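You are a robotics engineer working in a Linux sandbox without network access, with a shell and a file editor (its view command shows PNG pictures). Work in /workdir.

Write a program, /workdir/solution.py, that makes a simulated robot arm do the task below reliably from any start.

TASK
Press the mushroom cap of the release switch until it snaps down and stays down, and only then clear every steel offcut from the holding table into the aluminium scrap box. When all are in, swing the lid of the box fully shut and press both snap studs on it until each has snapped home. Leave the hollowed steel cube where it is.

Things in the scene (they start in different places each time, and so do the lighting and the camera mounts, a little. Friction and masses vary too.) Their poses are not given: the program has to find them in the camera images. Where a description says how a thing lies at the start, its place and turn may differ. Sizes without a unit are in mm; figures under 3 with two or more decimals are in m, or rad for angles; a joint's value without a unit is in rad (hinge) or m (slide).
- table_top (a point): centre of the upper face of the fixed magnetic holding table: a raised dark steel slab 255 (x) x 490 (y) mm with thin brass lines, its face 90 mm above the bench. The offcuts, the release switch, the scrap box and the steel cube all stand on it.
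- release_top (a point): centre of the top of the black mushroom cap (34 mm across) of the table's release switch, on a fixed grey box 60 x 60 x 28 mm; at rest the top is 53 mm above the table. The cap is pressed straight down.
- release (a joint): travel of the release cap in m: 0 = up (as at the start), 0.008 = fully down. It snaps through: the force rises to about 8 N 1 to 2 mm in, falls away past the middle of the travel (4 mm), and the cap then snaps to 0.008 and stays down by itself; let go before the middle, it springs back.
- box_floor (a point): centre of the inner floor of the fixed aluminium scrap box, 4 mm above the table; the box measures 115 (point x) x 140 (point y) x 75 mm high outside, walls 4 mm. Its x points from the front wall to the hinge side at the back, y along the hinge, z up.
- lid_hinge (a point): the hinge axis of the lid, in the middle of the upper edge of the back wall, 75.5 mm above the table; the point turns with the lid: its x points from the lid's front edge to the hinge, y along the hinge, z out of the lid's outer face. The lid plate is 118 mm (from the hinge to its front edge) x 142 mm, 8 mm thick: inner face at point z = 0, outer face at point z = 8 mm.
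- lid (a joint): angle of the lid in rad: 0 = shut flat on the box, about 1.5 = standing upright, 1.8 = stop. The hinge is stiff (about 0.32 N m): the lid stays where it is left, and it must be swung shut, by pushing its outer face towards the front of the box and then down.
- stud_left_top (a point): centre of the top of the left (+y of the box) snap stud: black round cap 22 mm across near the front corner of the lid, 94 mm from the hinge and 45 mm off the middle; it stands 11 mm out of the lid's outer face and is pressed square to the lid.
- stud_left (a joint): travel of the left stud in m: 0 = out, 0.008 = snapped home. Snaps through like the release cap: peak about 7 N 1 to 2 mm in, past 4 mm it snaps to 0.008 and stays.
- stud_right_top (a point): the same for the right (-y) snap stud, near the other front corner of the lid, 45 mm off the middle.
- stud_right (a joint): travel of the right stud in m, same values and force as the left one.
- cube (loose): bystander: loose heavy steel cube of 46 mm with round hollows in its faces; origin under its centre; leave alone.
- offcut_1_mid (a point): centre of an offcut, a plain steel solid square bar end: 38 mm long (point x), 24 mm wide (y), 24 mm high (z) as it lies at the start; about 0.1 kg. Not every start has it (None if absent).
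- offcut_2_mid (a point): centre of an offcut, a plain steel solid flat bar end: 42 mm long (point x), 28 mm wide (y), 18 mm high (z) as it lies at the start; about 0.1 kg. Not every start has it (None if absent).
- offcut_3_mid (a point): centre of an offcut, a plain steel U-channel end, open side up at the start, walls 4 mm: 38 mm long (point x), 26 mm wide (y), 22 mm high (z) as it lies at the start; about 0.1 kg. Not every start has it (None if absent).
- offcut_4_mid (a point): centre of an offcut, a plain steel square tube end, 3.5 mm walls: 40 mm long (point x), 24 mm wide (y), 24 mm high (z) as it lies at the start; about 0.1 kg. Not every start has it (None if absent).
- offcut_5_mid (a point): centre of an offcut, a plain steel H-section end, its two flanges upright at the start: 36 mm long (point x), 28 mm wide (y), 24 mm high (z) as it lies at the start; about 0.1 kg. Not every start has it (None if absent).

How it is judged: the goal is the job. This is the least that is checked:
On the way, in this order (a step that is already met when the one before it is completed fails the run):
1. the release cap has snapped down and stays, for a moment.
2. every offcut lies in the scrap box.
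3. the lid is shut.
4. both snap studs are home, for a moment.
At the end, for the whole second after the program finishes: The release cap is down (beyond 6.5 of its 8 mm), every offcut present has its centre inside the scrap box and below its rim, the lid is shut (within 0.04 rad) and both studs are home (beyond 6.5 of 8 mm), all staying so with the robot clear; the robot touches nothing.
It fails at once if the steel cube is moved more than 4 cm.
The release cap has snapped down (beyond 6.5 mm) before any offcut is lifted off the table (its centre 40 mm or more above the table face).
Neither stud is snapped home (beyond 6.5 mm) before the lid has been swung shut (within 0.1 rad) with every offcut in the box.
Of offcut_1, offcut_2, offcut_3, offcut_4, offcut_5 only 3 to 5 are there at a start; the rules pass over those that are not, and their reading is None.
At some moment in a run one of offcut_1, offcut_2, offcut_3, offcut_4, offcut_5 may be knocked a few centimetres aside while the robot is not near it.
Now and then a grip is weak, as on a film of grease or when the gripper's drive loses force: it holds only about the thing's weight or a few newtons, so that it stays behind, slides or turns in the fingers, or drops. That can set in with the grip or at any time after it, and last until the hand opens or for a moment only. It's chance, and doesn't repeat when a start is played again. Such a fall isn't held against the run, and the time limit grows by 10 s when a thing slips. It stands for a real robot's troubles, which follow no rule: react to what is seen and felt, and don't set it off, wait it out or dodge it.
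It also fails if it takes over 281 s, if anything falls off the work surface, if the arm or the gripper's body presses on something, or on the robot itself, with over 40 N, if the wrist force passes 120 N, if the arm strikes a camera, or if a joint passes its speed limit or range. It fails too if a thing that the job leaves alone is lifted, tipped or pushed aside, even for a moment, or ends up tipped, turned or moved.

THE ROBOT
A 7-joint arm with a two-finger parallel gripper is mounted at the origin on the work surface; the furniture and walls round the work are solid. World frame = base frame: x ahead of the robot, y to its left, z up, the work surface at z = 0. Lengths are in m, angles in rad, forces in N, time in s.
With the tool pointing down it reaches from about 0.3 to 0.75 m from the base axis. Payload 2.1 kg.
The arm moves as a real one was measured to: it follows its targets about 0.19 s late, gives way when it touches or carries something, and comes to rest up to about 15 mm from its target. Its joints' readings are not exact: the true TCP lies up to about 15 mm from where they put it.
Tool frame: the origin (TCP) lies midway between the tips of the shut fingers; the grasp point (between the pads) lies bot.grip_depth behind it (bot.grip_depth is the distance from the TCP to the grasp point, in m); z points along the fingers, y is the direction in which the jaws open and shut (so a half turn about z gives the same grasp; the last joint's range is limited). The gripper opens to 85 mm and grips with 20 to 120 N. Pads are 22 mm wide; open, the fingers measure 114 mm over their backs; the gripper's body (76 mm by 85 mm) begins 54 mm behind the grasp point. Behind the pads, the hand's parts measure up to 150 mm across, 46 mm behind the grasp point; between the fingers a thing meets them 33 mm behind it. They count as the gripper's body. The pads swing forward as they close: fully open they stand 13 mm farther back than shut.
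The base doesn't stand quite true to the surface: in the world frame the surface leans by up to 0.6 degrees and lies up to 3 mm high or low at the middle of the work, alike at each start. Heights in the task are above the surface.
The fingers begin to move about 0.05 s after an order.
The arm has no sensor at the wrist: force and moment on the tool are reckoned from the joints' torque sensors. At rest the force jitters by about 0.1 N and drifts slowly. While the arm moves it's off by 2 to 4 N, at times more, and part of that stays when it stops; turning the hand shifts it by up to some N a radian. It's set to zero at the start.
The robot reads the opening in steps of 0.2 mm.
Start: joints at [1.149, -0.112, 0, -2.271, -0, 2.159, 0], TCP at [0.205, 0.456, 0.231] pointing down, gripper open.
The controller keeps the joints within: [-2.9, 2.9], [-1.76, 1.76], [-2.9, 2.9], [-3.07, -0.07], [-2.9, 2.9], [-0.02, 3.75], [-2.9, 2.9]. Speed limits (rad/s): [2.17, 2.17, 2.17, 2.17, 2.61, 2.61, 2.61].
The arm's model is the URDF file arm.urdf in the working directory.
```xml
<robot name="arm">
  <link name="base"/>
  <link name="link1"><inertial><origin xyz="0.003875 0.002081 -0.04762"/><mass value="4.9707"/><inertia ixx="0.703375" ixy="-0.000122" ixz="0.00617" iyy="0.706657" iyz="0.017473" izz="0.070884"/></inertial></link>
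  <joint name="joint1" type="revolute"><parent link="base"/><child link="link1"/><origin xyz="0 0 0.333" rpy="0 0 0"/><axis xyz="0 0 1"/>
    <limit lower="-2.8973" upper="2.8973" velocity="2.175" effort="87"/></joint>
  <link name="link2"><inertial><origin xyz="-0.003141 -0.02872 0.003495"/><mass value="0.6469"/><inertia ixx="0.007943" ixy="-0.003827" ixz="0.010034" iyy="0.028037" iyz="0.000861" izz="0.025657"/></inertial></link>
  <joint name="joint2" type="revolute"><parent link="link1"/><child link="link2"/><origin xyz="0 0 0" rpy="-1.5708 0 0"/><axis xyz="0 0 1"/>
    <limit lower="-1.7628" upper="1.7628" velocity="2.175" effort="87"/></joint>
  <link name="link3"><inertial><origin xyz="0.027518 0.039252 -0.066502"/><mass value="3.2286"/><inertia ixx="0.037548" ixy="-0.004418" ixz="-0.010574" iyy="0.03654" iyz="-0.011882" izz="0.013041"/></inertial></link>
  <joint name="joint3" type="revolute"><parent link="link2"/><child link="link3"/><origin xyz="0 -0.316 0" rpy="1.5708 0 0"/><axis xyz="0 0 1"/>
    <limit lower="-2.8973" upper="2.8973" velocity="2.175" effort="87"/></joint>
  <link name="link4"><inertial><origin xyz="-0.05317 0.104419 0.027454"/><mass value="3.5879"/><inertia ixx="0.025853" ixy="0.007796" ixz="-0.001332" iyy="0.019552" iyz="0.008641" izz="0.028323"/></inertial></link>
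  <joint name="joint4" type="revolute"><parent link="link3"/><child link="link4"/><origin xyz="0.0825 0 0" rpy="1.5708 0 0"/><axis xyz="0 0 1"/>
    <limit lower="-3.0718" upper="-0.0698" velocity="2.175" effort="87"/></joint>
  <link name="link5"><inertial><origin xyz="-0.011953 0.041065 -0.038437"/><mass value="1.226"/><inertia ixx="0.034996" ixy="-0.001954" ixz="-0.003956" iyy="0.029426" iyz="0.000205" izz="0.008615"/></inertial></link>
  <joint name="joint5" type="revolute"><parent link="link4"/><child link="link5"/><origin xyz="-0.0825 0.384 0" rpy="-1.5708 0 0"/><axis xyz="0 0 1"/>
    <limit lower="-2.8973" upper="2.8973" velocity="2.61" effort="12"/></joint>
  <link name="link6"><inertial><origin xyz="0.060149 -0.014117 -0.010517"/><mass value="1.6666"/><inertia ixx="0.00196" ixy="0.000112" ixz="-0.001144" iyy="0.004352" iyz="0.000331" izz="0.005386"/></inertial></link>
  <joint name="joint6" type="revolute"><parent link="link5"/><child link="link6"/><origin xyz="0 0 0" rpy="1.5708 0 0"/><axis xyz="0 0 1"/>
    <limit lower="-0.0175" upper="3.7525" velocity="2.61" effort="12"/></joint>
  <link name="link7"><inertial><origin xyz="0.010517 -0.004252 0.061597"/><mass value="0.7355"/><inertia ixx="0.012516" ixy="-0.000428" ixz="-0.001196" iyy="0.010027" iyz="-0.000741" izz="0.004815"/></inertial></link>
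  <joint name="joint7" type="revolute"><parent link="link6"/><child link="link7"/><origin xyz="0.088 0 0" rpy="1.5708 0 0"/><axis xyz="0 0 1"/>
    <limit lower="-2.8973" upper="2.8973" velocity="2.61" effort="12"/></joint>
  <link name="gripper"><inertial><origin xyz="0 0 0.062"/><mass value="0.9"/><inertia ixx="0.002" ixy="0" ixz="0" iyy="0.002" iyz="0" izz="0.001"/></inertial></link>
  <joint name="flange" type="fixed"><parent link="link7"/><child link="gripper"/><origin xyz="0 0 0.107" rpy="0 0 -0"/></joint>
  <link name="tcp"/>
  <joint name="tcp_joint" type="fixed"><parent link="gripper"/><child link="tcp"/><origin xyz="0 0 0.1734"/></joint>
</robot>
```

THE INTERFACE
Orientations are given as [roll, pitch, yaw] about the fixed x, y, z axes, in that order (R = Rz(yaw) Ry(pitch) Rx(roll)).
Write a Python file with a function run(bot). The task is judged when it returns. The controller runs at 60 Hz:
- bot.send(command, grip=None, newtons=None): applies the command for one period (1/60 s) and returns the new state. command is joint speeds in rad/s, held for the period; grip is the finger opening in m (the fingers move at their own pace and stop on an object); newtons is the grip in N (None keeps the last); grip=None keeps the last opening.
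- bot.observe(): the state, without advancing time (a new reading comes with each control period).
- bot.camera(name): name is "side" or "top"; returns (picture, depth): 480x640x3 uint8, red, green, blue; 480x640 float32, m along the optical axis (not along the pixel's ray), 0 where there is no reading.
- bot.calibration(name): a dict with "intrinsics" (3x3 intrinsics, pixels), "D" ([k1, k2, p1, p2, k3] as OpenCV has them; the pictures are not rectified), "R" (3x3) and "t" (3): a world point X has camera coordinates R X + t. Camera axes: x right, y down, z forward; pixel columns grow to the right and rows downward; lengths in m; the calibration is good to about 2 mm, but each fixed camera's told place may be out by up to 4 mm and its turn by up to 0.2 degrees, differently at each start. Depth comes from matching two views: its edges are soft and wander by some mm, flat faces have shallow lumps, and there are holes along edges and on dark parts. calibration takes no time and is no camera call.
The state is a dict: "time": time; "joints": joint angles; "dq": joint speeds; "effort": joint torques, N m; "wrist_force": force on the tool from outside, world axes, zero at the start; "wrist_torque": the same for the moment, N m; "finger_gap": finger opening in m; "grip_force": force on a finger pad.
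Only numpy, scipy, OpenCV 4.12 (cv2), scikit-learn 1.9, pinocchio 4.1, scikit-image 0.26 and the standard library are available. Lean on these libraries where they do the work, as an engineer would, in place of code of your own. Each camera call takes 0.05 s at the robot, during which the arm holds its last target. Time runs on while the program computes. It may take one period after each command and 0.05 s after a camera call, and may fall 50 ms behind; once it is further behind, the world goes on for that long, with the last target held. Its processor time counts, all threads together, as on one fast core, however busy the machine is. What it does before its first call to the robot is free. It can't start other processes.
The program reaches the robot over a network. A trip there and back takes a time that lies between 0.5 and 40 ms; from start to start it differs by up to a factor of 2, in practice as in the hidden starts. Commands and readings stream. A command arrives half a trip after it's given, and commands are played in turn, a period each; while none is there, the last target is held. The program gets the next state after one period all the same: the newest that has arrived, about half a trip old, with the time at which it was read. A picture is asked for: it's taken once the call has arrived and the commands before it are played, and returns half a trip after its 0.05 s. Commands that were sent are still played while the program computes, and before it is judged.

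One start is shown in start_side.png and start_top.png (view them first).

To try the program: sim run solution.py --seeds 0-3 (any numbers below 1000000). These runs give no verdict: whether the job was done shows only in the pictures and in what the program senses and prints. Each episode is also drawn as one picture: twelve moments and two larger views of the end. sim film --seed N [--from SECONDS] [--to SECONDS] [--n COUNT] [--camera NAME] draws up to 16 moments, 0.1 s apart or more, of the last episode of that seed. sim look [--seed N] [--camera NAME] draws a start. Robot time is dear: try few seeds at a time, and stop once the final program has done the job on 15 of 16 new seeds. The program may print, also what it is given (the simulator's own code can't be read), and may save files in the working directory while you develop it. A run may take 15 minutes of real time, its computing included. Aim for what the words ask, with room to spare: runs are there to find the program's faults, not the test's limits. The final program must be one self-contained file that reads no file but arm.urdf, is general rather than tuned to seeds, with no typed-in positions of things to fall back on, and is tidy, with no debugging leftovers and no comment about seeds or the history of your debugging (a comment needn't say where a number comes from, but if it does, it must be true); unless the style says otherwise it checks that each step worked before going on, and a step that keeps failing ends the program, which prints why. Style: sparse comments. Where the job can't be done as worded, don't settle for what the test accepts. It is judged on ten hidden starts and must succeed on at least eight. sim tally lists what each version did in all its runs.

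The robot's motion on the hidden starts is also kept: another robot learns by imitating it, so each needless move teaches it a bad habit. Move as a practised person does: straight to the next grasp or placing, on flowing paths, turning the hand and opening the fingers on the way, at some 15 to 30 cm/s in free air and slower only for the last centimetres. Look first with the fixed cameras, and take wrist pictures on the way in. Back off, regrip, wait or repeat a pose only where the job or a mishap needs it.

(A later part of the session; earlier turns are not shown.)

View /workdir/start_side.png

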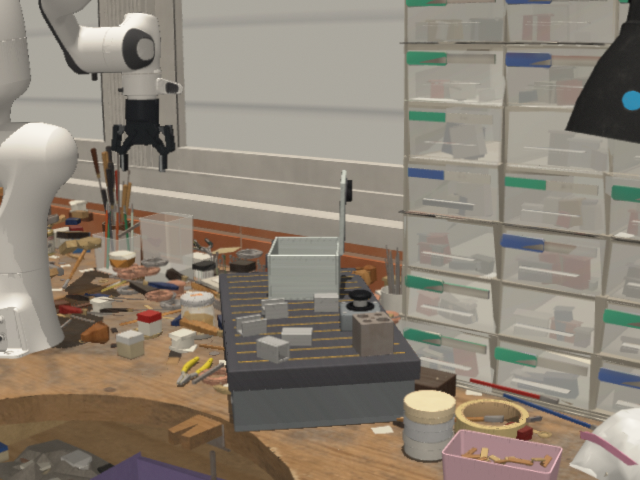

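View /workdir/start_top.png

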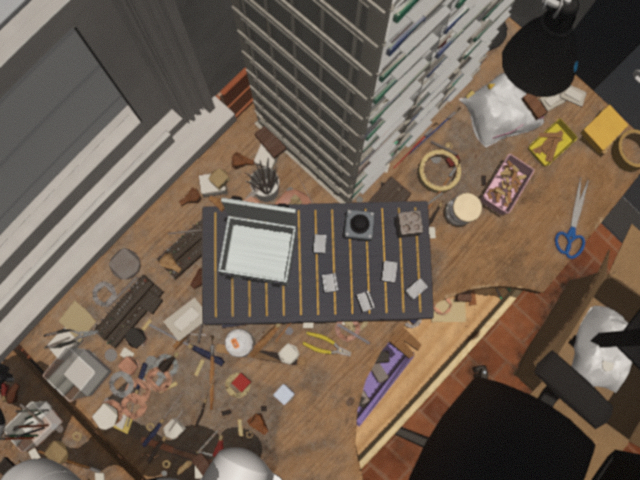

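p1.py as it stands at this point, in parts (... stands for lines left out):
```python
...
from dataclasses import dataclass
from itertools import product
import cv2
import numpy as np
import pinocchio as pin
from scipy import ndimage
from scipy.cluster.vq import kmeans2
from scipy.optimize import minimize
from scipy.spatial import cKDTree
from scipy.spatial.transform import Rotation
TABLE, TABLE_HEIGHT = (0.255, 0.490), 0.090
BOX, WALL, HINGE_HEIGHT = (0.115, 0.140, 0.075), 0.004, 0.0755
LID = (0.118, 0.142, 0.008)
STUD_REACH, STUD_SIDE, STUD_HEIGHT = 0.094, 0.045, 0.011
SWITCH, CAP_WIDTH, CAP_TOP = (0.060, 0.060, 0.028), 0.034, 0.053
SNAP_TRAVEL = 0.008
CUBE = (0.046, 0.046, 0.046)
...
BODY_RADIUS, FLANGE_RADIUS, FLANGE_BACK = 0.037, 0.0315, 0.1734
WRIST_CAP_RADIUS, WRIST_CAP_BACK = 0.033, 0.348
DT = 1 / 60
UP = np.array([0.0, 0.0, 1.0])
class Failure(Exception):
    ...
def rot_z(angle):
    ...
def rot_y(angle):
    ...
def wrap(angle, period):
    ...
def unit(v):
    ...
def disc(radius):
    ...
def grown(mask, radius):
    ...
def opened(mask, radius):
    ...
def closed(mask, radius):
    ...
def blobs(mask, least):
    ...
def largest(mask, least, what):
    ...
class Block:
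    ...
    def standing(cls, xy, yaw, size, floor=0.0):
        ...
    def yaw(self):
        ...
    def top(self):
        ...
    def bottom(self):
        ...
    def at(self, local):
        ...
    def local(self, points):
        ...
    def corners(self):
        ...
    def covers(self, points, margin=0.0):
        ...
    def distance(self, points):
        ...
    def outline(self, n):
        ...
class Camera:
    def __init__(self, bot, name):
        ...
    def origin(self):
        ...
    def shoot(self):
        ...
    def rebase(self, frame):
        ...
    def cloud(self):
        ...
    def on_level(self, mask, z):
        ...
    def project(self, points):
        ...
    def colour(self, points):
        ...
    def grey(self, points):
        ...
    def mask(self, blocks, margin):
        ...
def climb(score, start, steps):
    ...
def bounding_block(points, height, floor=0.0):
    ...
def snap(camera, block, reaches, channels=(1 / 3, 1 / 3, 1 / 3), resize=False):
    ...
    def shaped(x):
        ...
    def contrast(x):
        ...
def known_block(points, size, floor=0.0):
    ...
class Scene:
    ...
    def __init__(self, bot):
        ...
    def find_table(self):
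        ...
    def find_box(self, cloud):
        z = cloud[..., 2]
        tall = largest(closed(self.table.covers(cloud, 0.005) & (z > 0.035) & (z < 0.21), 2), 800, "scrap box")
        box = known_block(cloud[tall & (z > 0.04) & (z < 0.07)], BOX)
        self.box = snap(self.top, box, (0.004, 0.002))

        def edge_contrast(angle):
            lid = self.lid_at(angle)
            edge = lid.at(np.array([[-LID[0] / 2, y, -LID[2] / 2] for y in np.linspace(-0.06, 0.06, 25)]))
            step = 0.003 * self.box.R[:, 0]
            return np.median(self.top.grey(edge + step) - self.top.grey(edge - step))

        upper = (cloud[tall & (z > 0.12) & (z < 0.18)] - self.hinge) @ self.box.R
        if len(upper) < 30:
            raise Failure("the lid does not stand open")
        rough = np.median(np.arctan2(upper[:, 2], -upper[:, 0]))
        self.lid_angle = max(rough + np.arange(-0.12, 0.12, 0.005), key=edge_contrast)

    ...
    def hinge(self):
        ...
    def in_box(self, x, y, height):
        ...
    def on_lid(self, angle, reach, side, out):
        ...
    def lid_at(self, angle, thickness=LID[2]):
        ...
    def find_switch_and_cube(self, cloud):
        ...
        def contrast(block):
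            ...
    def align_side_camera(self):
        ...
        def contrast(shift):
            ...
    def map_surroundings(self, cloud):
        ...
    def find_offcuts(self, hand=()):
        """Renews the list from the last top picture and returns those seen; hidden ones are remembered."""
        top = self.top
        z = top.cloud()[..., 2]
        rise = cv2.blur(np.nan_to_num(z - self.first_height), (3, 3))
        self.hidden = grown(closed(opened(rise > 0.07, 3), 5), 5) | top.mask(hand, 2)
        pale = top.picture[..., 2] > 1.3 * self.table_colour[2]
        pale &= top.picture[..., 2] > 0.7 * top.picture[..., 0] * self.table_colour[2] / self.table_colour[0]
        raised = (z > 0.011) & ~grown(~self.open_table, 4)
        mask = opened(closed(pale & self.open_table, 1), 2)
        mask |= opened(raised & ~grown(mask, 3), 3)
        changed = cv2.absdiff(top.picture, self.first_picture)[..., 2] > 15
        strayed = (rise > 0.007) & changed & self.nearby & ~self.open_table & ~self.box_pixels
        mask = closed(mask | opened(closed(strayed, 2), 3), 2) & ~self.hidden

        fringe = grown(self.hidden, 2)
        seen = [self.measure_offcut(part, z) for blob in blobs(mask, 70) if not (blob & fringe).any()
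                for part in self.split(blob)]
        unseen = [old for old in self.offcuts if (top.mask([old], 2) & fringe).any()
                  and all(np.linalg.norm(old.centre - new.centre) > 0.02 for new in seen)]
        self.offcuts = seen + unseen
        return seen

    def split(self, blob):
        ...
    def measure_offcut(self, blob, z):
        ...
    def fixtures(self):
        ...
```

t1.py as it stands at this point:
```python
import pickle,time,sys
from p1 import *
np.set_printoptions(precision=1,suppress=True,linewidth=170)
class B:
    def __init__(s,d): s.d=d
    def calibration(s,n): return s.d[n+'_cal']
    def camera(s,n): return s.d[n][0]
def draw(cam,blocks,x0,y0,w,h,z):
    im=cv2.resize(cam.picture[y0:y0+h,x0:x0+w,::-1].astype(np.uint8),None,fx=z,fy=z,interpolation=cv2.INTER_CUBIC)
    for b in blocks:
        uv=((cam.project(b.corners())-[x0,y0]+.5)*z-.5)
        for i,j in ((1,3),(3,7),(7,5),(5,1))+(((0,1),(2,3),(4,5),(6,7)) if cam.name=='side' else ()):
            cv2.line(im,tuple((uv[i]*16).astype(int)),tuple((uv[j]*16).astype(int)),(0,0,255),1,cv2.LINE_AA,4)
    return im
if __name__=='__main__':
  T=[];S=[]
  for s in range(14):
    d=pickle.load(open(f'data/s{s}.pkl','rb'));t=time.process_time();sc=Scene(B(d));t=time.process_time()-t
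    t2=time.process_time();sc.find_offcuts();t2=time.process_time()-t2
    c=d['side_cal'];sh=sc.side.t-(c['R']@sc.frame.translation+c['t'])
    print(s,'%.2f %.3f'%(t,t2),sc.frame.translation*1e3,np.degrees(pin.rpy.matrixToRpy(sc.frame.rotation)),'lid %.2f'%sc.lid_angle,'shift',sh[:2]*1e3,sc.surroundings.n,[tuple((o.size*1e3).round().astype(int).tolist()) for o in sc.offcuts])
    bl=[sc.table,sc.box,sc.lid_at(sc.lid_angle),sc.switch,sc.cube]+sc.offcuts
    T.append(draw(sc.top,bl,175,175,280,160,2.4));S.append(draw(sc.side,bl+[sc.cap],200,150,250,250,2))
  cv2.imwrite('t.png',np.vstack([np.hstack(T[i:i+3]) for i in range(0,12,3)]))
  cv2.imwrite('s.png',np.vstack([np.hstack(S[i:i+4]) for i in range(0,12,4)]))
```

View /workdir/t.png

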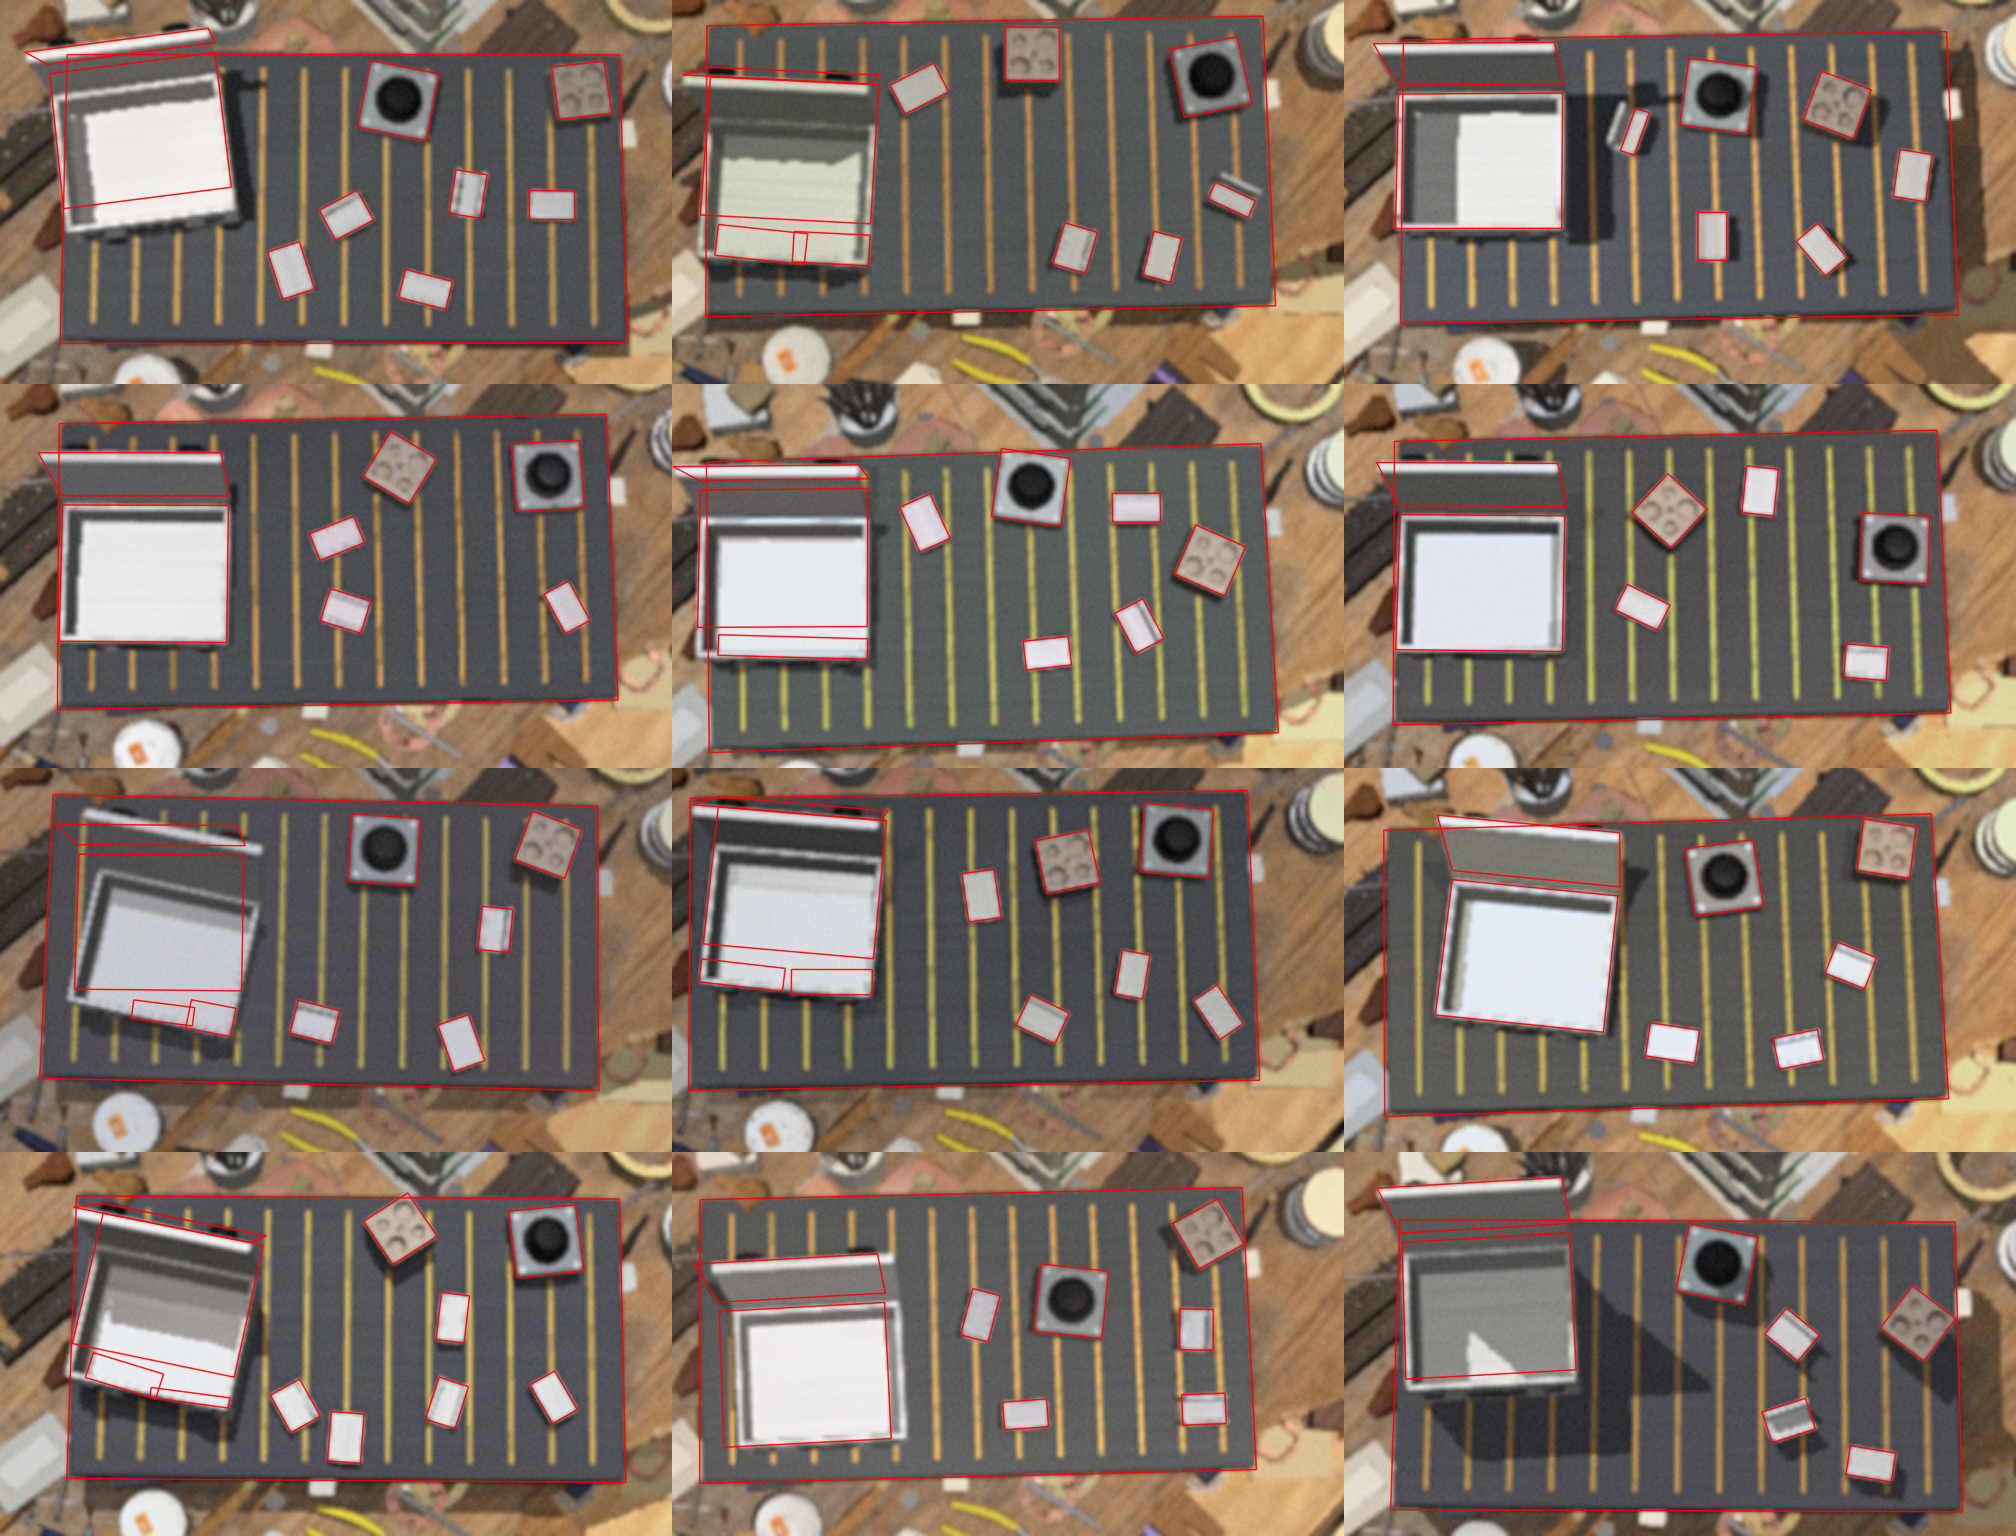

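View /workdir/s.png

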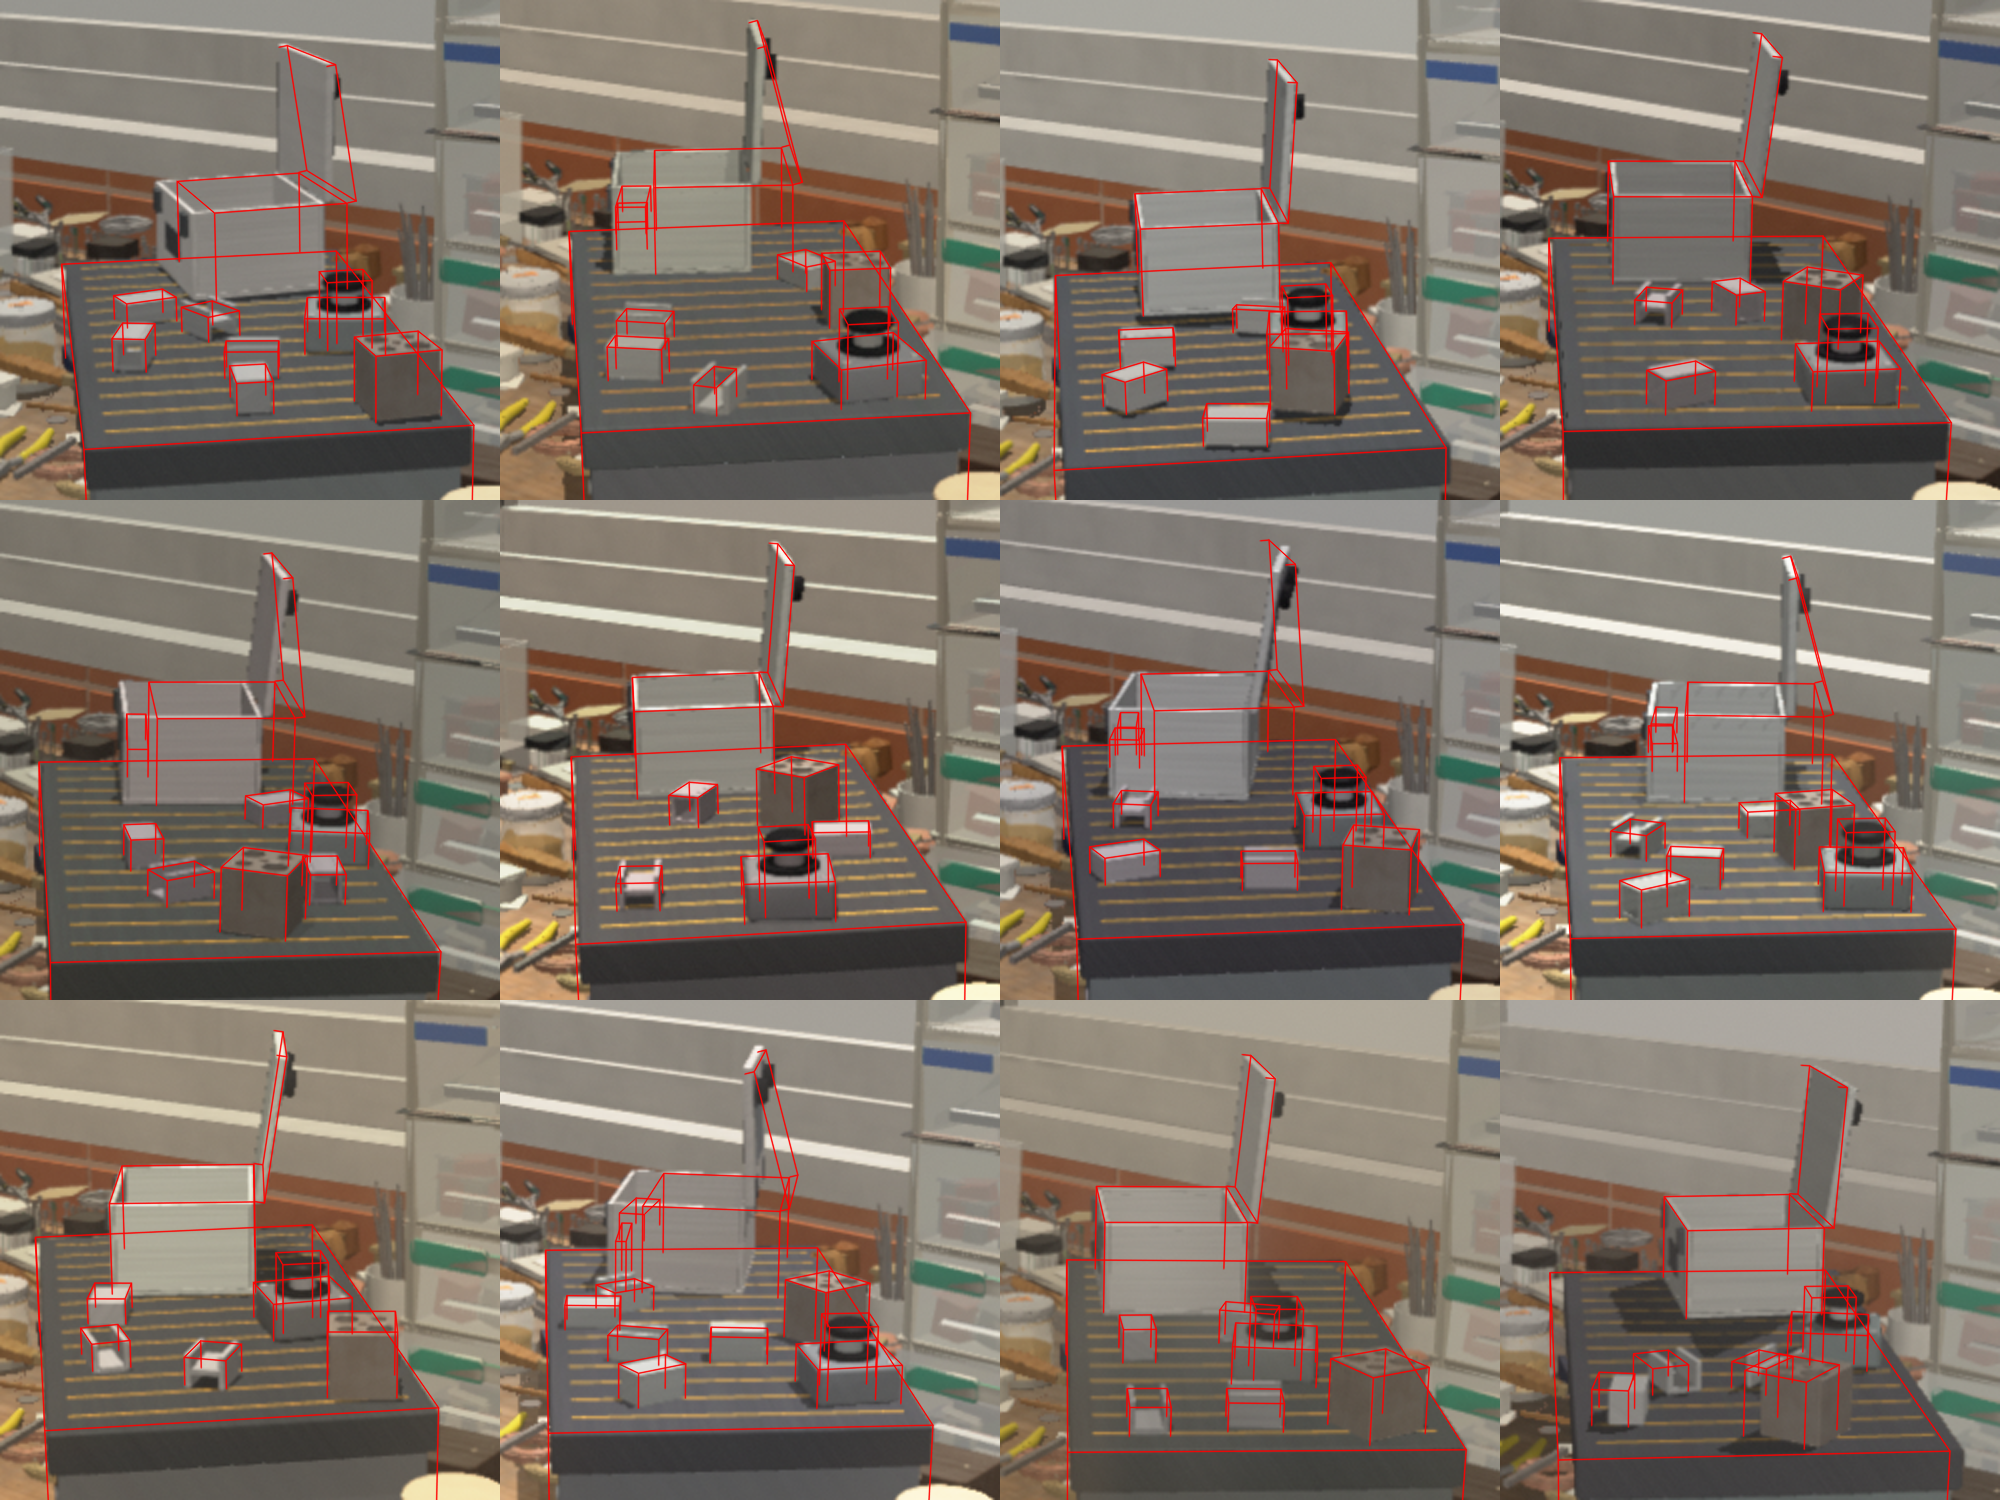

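```bash
cd /workdir; cat > ed.py <<'E'
def sub(f,*pairs):
    s=open(f).read()
    for a,b in zip(pairs[::2],pairs[1::2]):
        assert s.count(a)==1,(s.count(a),a)
        s=s.replace(a,b)
    open(f,'w').write(s)
E
python3 - <<'E'
from ed import sub
sub('p1.py','''        box = known_block(cloud[tall & (z > 0.04) & (z < 0.07)], BOX)
        self.box = snap(self.top, box, (0.004, 0.002))
''','''        hull = cv2.fillConvexPoly(np.zeros(z.shape, np.uint8), cv2.convexHull(np.argwhere(tall)[:, ::-1]), 1) > 0
        floor = largest(opened(closed(hull & (np.abs(z) < 0.018), 1), 5), 1000, "floor of the scrap box")
        rough = known_block(self.top.on_level(floor, BOX[2] / 2), BOX)

        def rim_contrast(block):
            points, out = block.outline(12)
            rim, beside = self.top.grey(np.stack([points - 0.002 * out, points + 0.003 * out]))
            return np.arcsinh((rim - beside) / 10).mean()

        shifts = np.arange(-0.009, 0.0091, 0.003)
        tries = [Block.standing(rough.at([x, y, 0]), rough.yaw + turn, BOX)
                 for x, y, turn in product(shifts, shifts, np.arange(-0.08, 0.081, 0.04))]
        self.box = snap(self.top, max(tries, key=rim_contrast), (0.002,))
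''','''        pale &= top.picture[..., 2] > 0.7 * top.picture[..., 0] * self.table_colour[2] / self.table_colour[0]
''','''        pale &= (top.picture[..., 2] > 0.75 * top.picture[..., 0]) & self.open_table
        pale = cv2.morphologyEx(pale.astype(np.uint8), cv2.MORPH_OPEN, np.ones((2, 2)), anchor=(0, 0)) > 0
''','opened(closed(pale & self.open_table, 1), 2)','opened(closed(pale, 3), 2)')
sub('p1.py','''        pale = cv2.morphologyEx(pale.astype(np.uint8), cv2.MORPH_OPEN, np.ones((2, 2)), anchor=(0, 0)) > 0
''','''        pale &= cv2.blur(pale.astype(np.float32), (3, 3)) > 0.4
''')
sub('t1.py',"    bl=[","    print('     B/R',[round(float(np.median((sc.top.picture[...,2]/(1+sc.top.picture[...,0]))[sc.top.mask([o],0)])),2) for o in sc.offcuts],[int(np.median(sc.top.picture[...,2][sc.top.mask([o],0)])) for o in sc.offcuts],sc.table_colour,sc.top.colour(sc.cap.at([[0,0,.02]])))\n    bl=[","range(14)","(3,5,0,1,2,4,6,7,8,9,10,11,12,13)","  cv2.imwrite('t.png'","  T=T[2:];S=S[2:]\n  cv2.imwrite('t.png'")
E
OMP_NUM_THREADS=1 python3 t1.py
```

View /workdir/t.png

View /workdir/s.png

```text
3 0.52 0.070 [ 475.6 -181.9   89.6] [-0.3 -0.5  0.2] lid 1.68 shift [2.2 5.2] 30701 [(37, 29, 20), (41, 25, 24), (39, 25, 24)]
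     B/R [0.99, 0.99, 0.99] [191, 201, 200] [76. 78. 81.] [[55.  53.8 58.4]]
5 0.54 0.076 [ 474.4 -177.8   88.2] [-0.2 -0.4  0.2] lid 1.67 shift [-2.1 -1.5] 32073 [(42, 28, 20), (37, 29, 20), (41, 25, 25)]
     B/R [1.0, 1.0, 1.0] [221, 205, 214] [85. 84. 84.] [[49.2 47.2 46.9]]
0 0.54 0.115 [ 478.3 -179.2   87.4] [-0.3 -0.1  0.2] lid 1.58 shift [-2.9  0.7] 30700 [(43, 29, 20), (37, 29, 20), (41, 25, 25), (38, 27, 20), (39, 25, 23)]
     B/R [1.0, 1.0, 1.0, 0.99, 0.99] [198, 179, 192, 164, 184] [80. 82. 83.] [[29.  28.1 29.5]]
1 0.55 0.084 [ 472.5 -175.1   91.5] [ 0.1 -0.3  0. ] lid 1.61 shift [7.6 7.1] 30010 [(42, 28, 21), (36, 29, 20), (38, 27, 20), (38, 24, 25)]
     B/R [0.94, 0.94, 0.94, 0.94] [166, 162, 135, 176] [84. 87. 85.] [[26.  27.1 25.7]]
2 0.53 0.090 [ 479.2 -181.6   87.8] [-0.1 -0.6 -0.8] lid 1.65 shift [-4.7 -2.6] 30434 [(42, 29, 20), (42, 25, 23), (39, 25, 24), (40, 28, 20)]
     B/R [0.96, 0.96, 0.96, 0.96] [190, 187, 197, 134] [84. 87. 91.] [[32.2 32.1 32.6]]
4 0.50 0.085 [ 471.2 -177.6   85.8] [-0.  -0.4  0.2] lid 1.66 shift [ 2.8 -0.7] 31648 [(43, 29, 20), (38, 27, 20), (41, 25, 23), (38, 24, 24)]
     B/R [1.0, 1.0, 1.0, 1.01] [218, 192, 197, 227] [89. 94. 92.] [[36.4 36.8 38.3]]
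6 0.49 0.079 [ 476.6 -181.    91.1] [-0.2 -0.3  0. ] lid 1.72 shift [1.8 1.9] 31338 [(42, 28, 20), (37, 29, 20), (38, 27, 20)]
     B/R [1.03, 1.03, 1.03] [205, 181, 177] [79. 77. 83.] [[49.1 46.1 47.7]]
7 0.49 0.089 [ 477.4 -178.9   91.3] [-0.  -0.6  0.2] lid 1.56 shift [-4.5  3.9] 30519 [(42, 28, 21), (36, 29, 20), (40, 25, 27), (38, 24, 23)]
     B/R [0.98, 0.98, 0.99, 0.98] [184, 168, 173, 178] [72. 73. 77.] [[38.  35.3 39.1]]
8 0.48 0.073 [ 473.4 -179.    93.3] [-0.4 -0.   0.2] lid 1.73 shift [4.4 5.9] 31744 [(43, 29, 20), (39, 27, 20), (37, 29, 20)]
     B/R [1.06, 1.05, 1.03] [241, 221, 211] [89. 88. 84.] [[44.8 41.8 41.6]]
9 0.51 0.117 [ 480.8 -178.1   87.4] [-0.3 -0.2  0.1] lid 1.53 shift [-8.5 -0.1] 31453 [(43, 28, 20), (37, 29, 20), (39, 27, 20), (42, 25, 20), (39, 25, 25)]
     B/R [1.0, 1.0, 1.0, 1.0, 1.0] [221, 211, 196, 215, 216] [83. 84. 89.] [[46.9 45.8 48.5]]
10 0.51 0.117 [ 476.3 -177.6   87.6] [ 0.  -0.1 -0.2] lid 1.66 shift [-1.7 -3.8] 30914 [(42, 25, 27), (36, 30, 20), (38, 27, 20), (38, 24, 26)]
     B/R [1.0, 1.0, 1.0, 1.0] [186, 171, 188, 202] [94. 94. 92.] [[45.2 43.1 43.1]]
11 0.53 0.080 [ 469.2 -180.    92. ] [-0.1 -0.2  0.3] lid 1.72 shift [5.4 0.8] 32051 [(37, 29, 20), (39, 28, 20), (39, 25, 26)]
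     B/R [0.99, 0.99, 0.99] [180, 132, 195] [78. 77. 82.] [[23.9 24.6 26.1]]
12 0.57 0.125 [ 475.5 -176.9   87.7] [-0.2 -0.2 -0.1] lid 1.53 shift [-5.2  2. ] 31689 [(43, 29, 21), (38, 29, 20), (41, 25, 24), (39, 27, 20), (39, 25, 23)]
     B/R [1.02, 1.02, 1.02, 1.02, 1.01] [237, 223, 232, 207, 234] [85. 88. 94.] [[46.7 45.4 47.2]]
13 0.55 0.111 [ 477.  -181.9   91.5] [-0.2 -0.3  0.5] lid 1.74 shift [-2.3  2.3] 30165 [(44, 38, 20), (41, 25, 24), (36, 29, 20), (38, 27, 20)]
     B/R [1.0, 1.01, 1.01, 1.01] [195, 208, 196, 181] [87. 88. 92.] [[53.2 52.3 52.5]]
```

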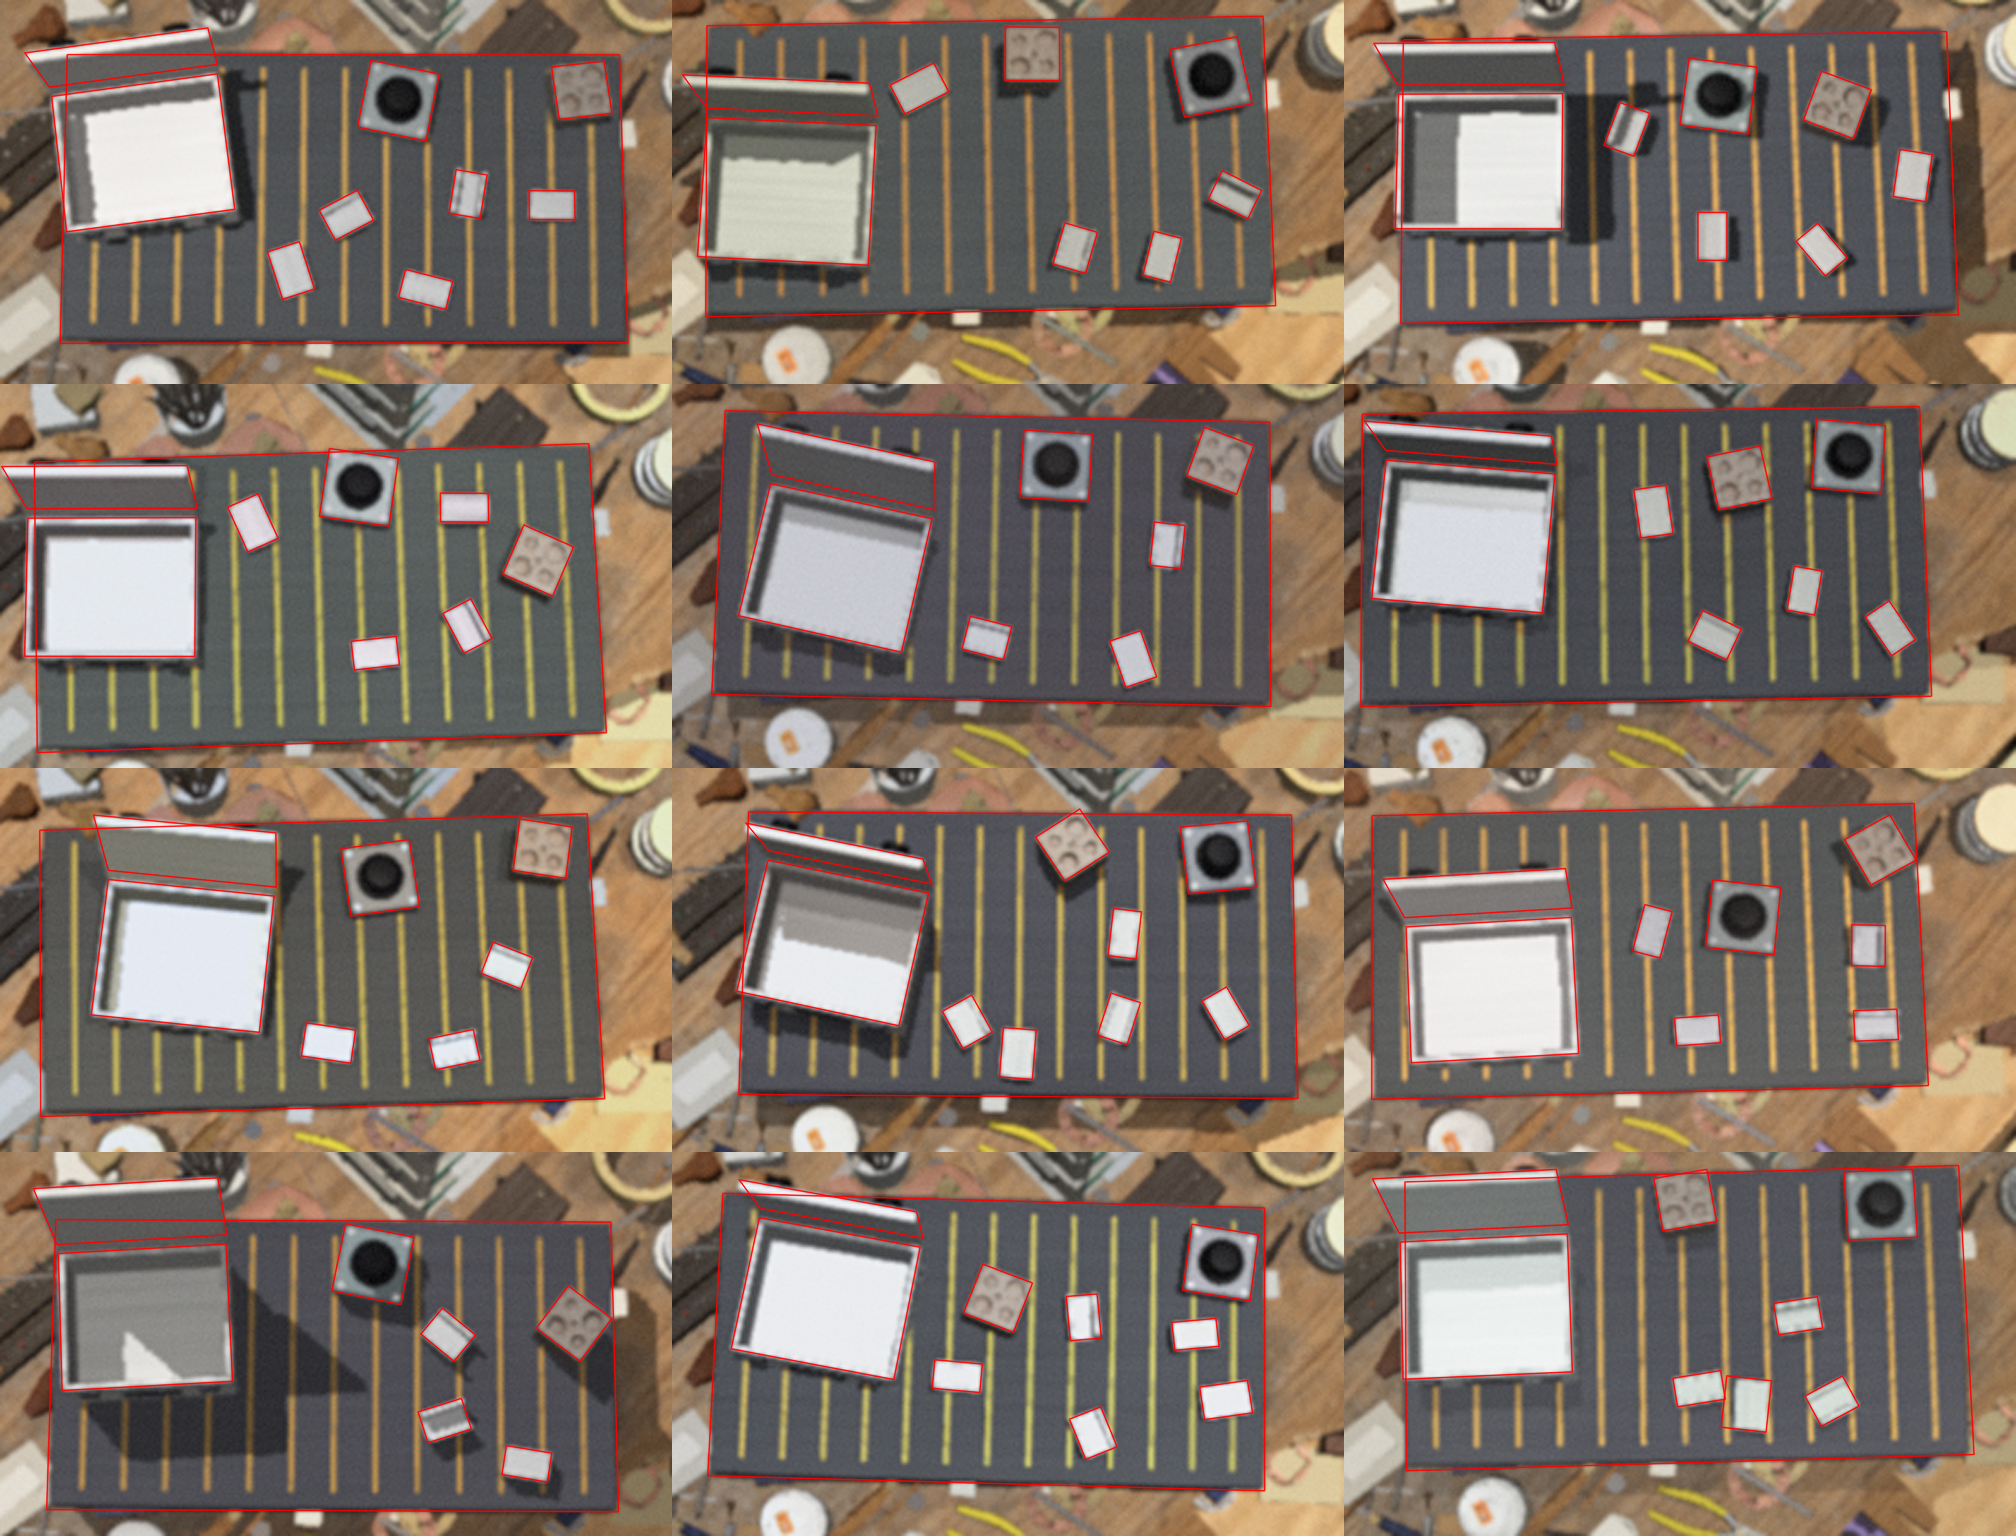

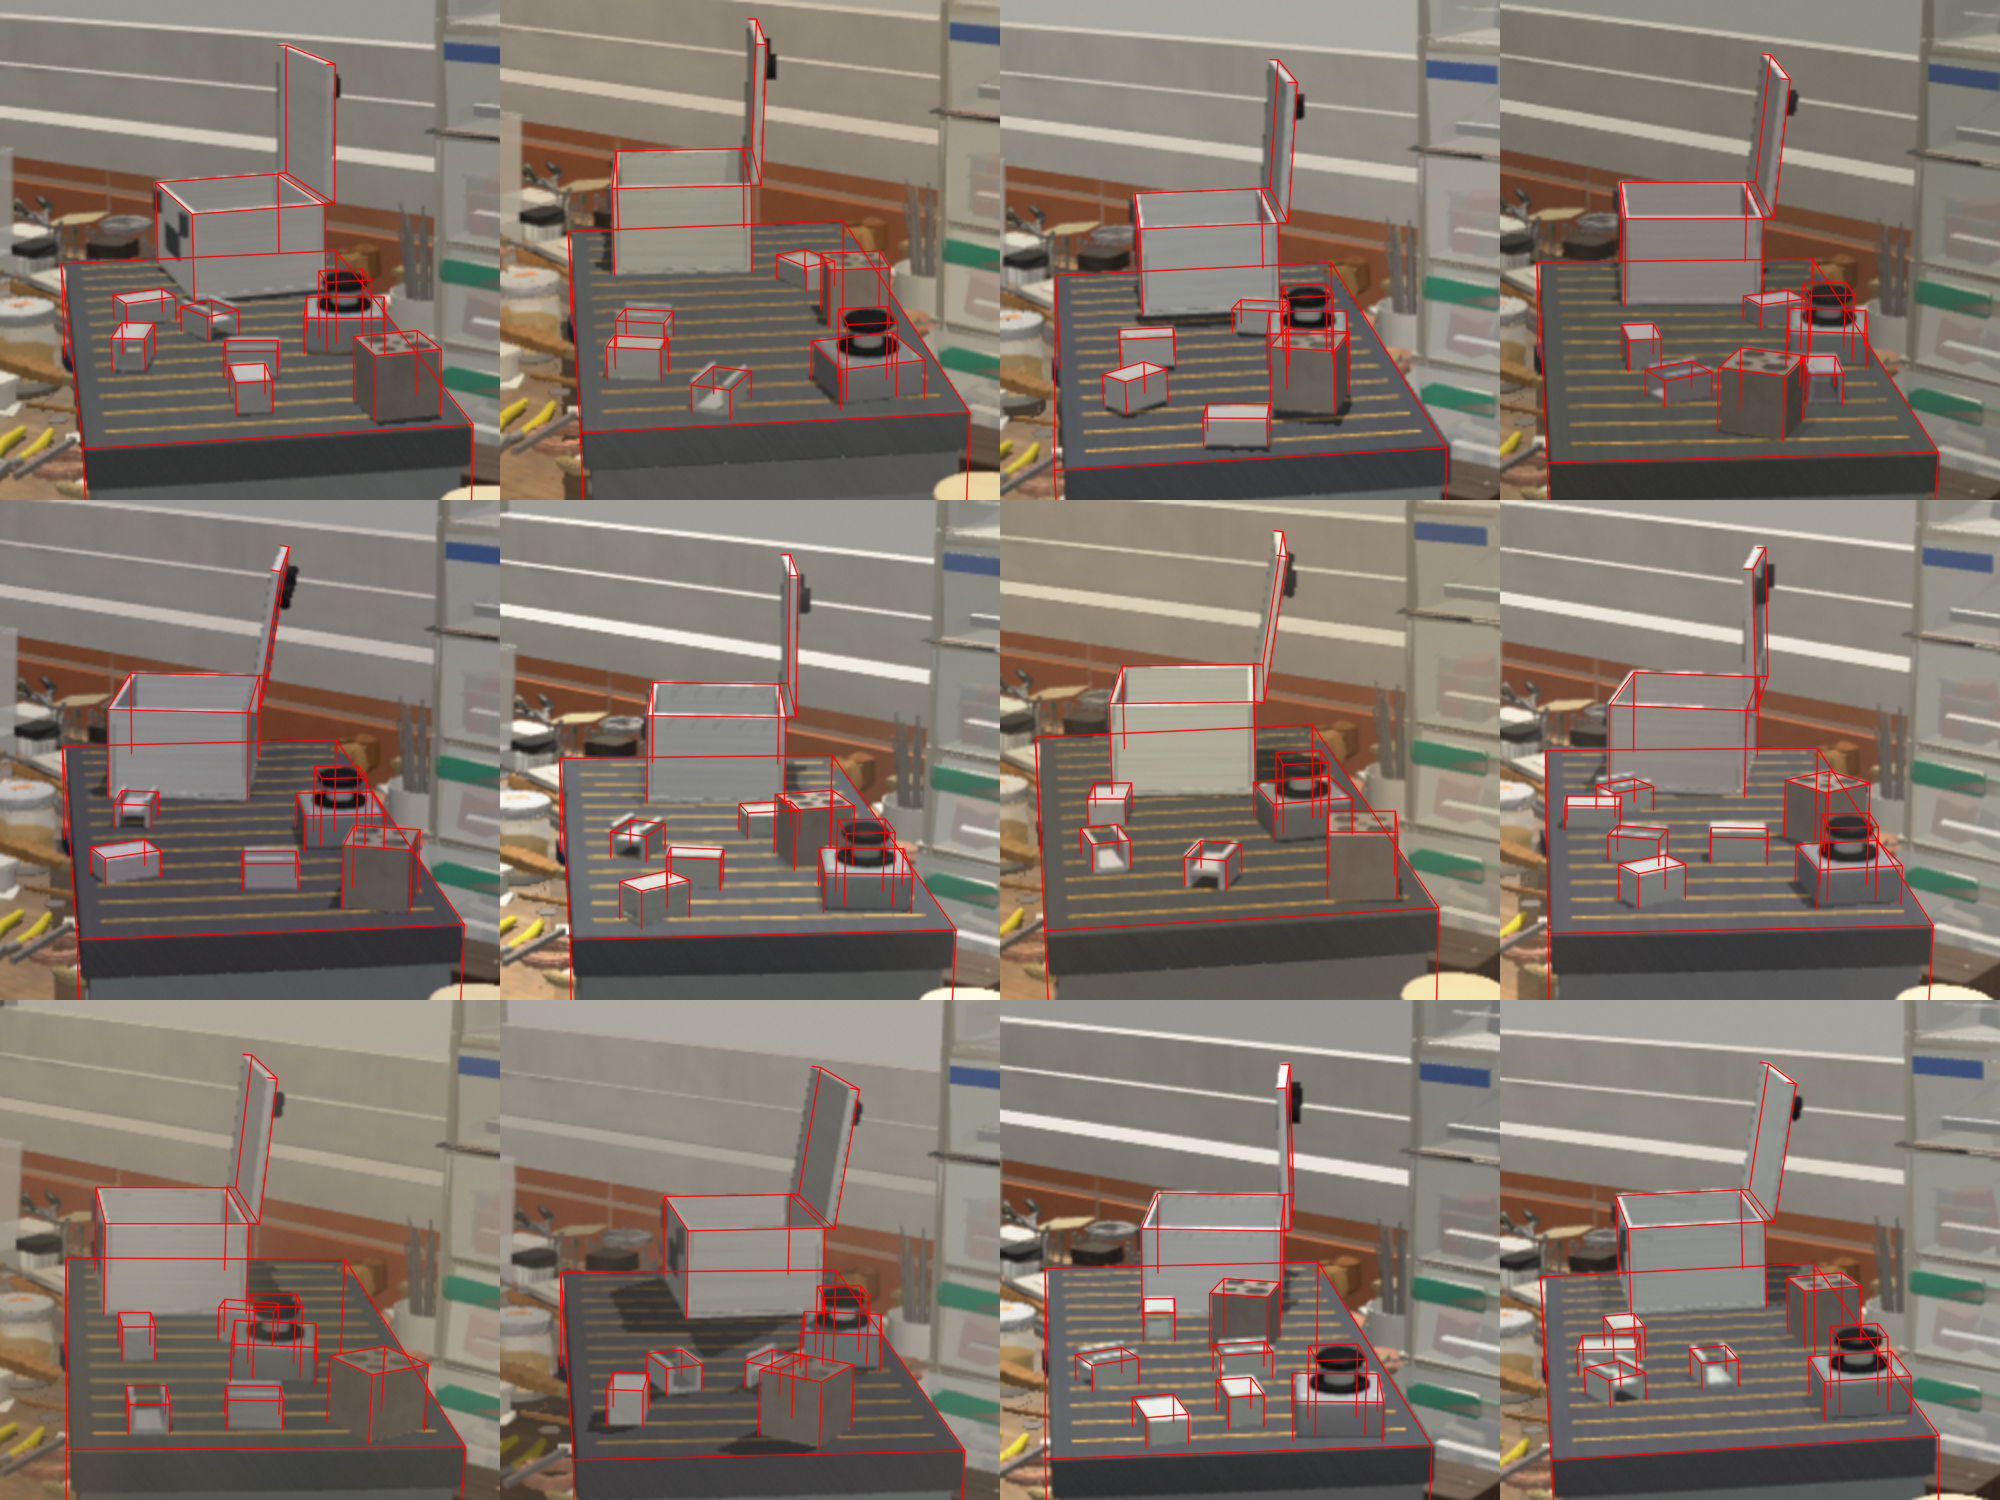

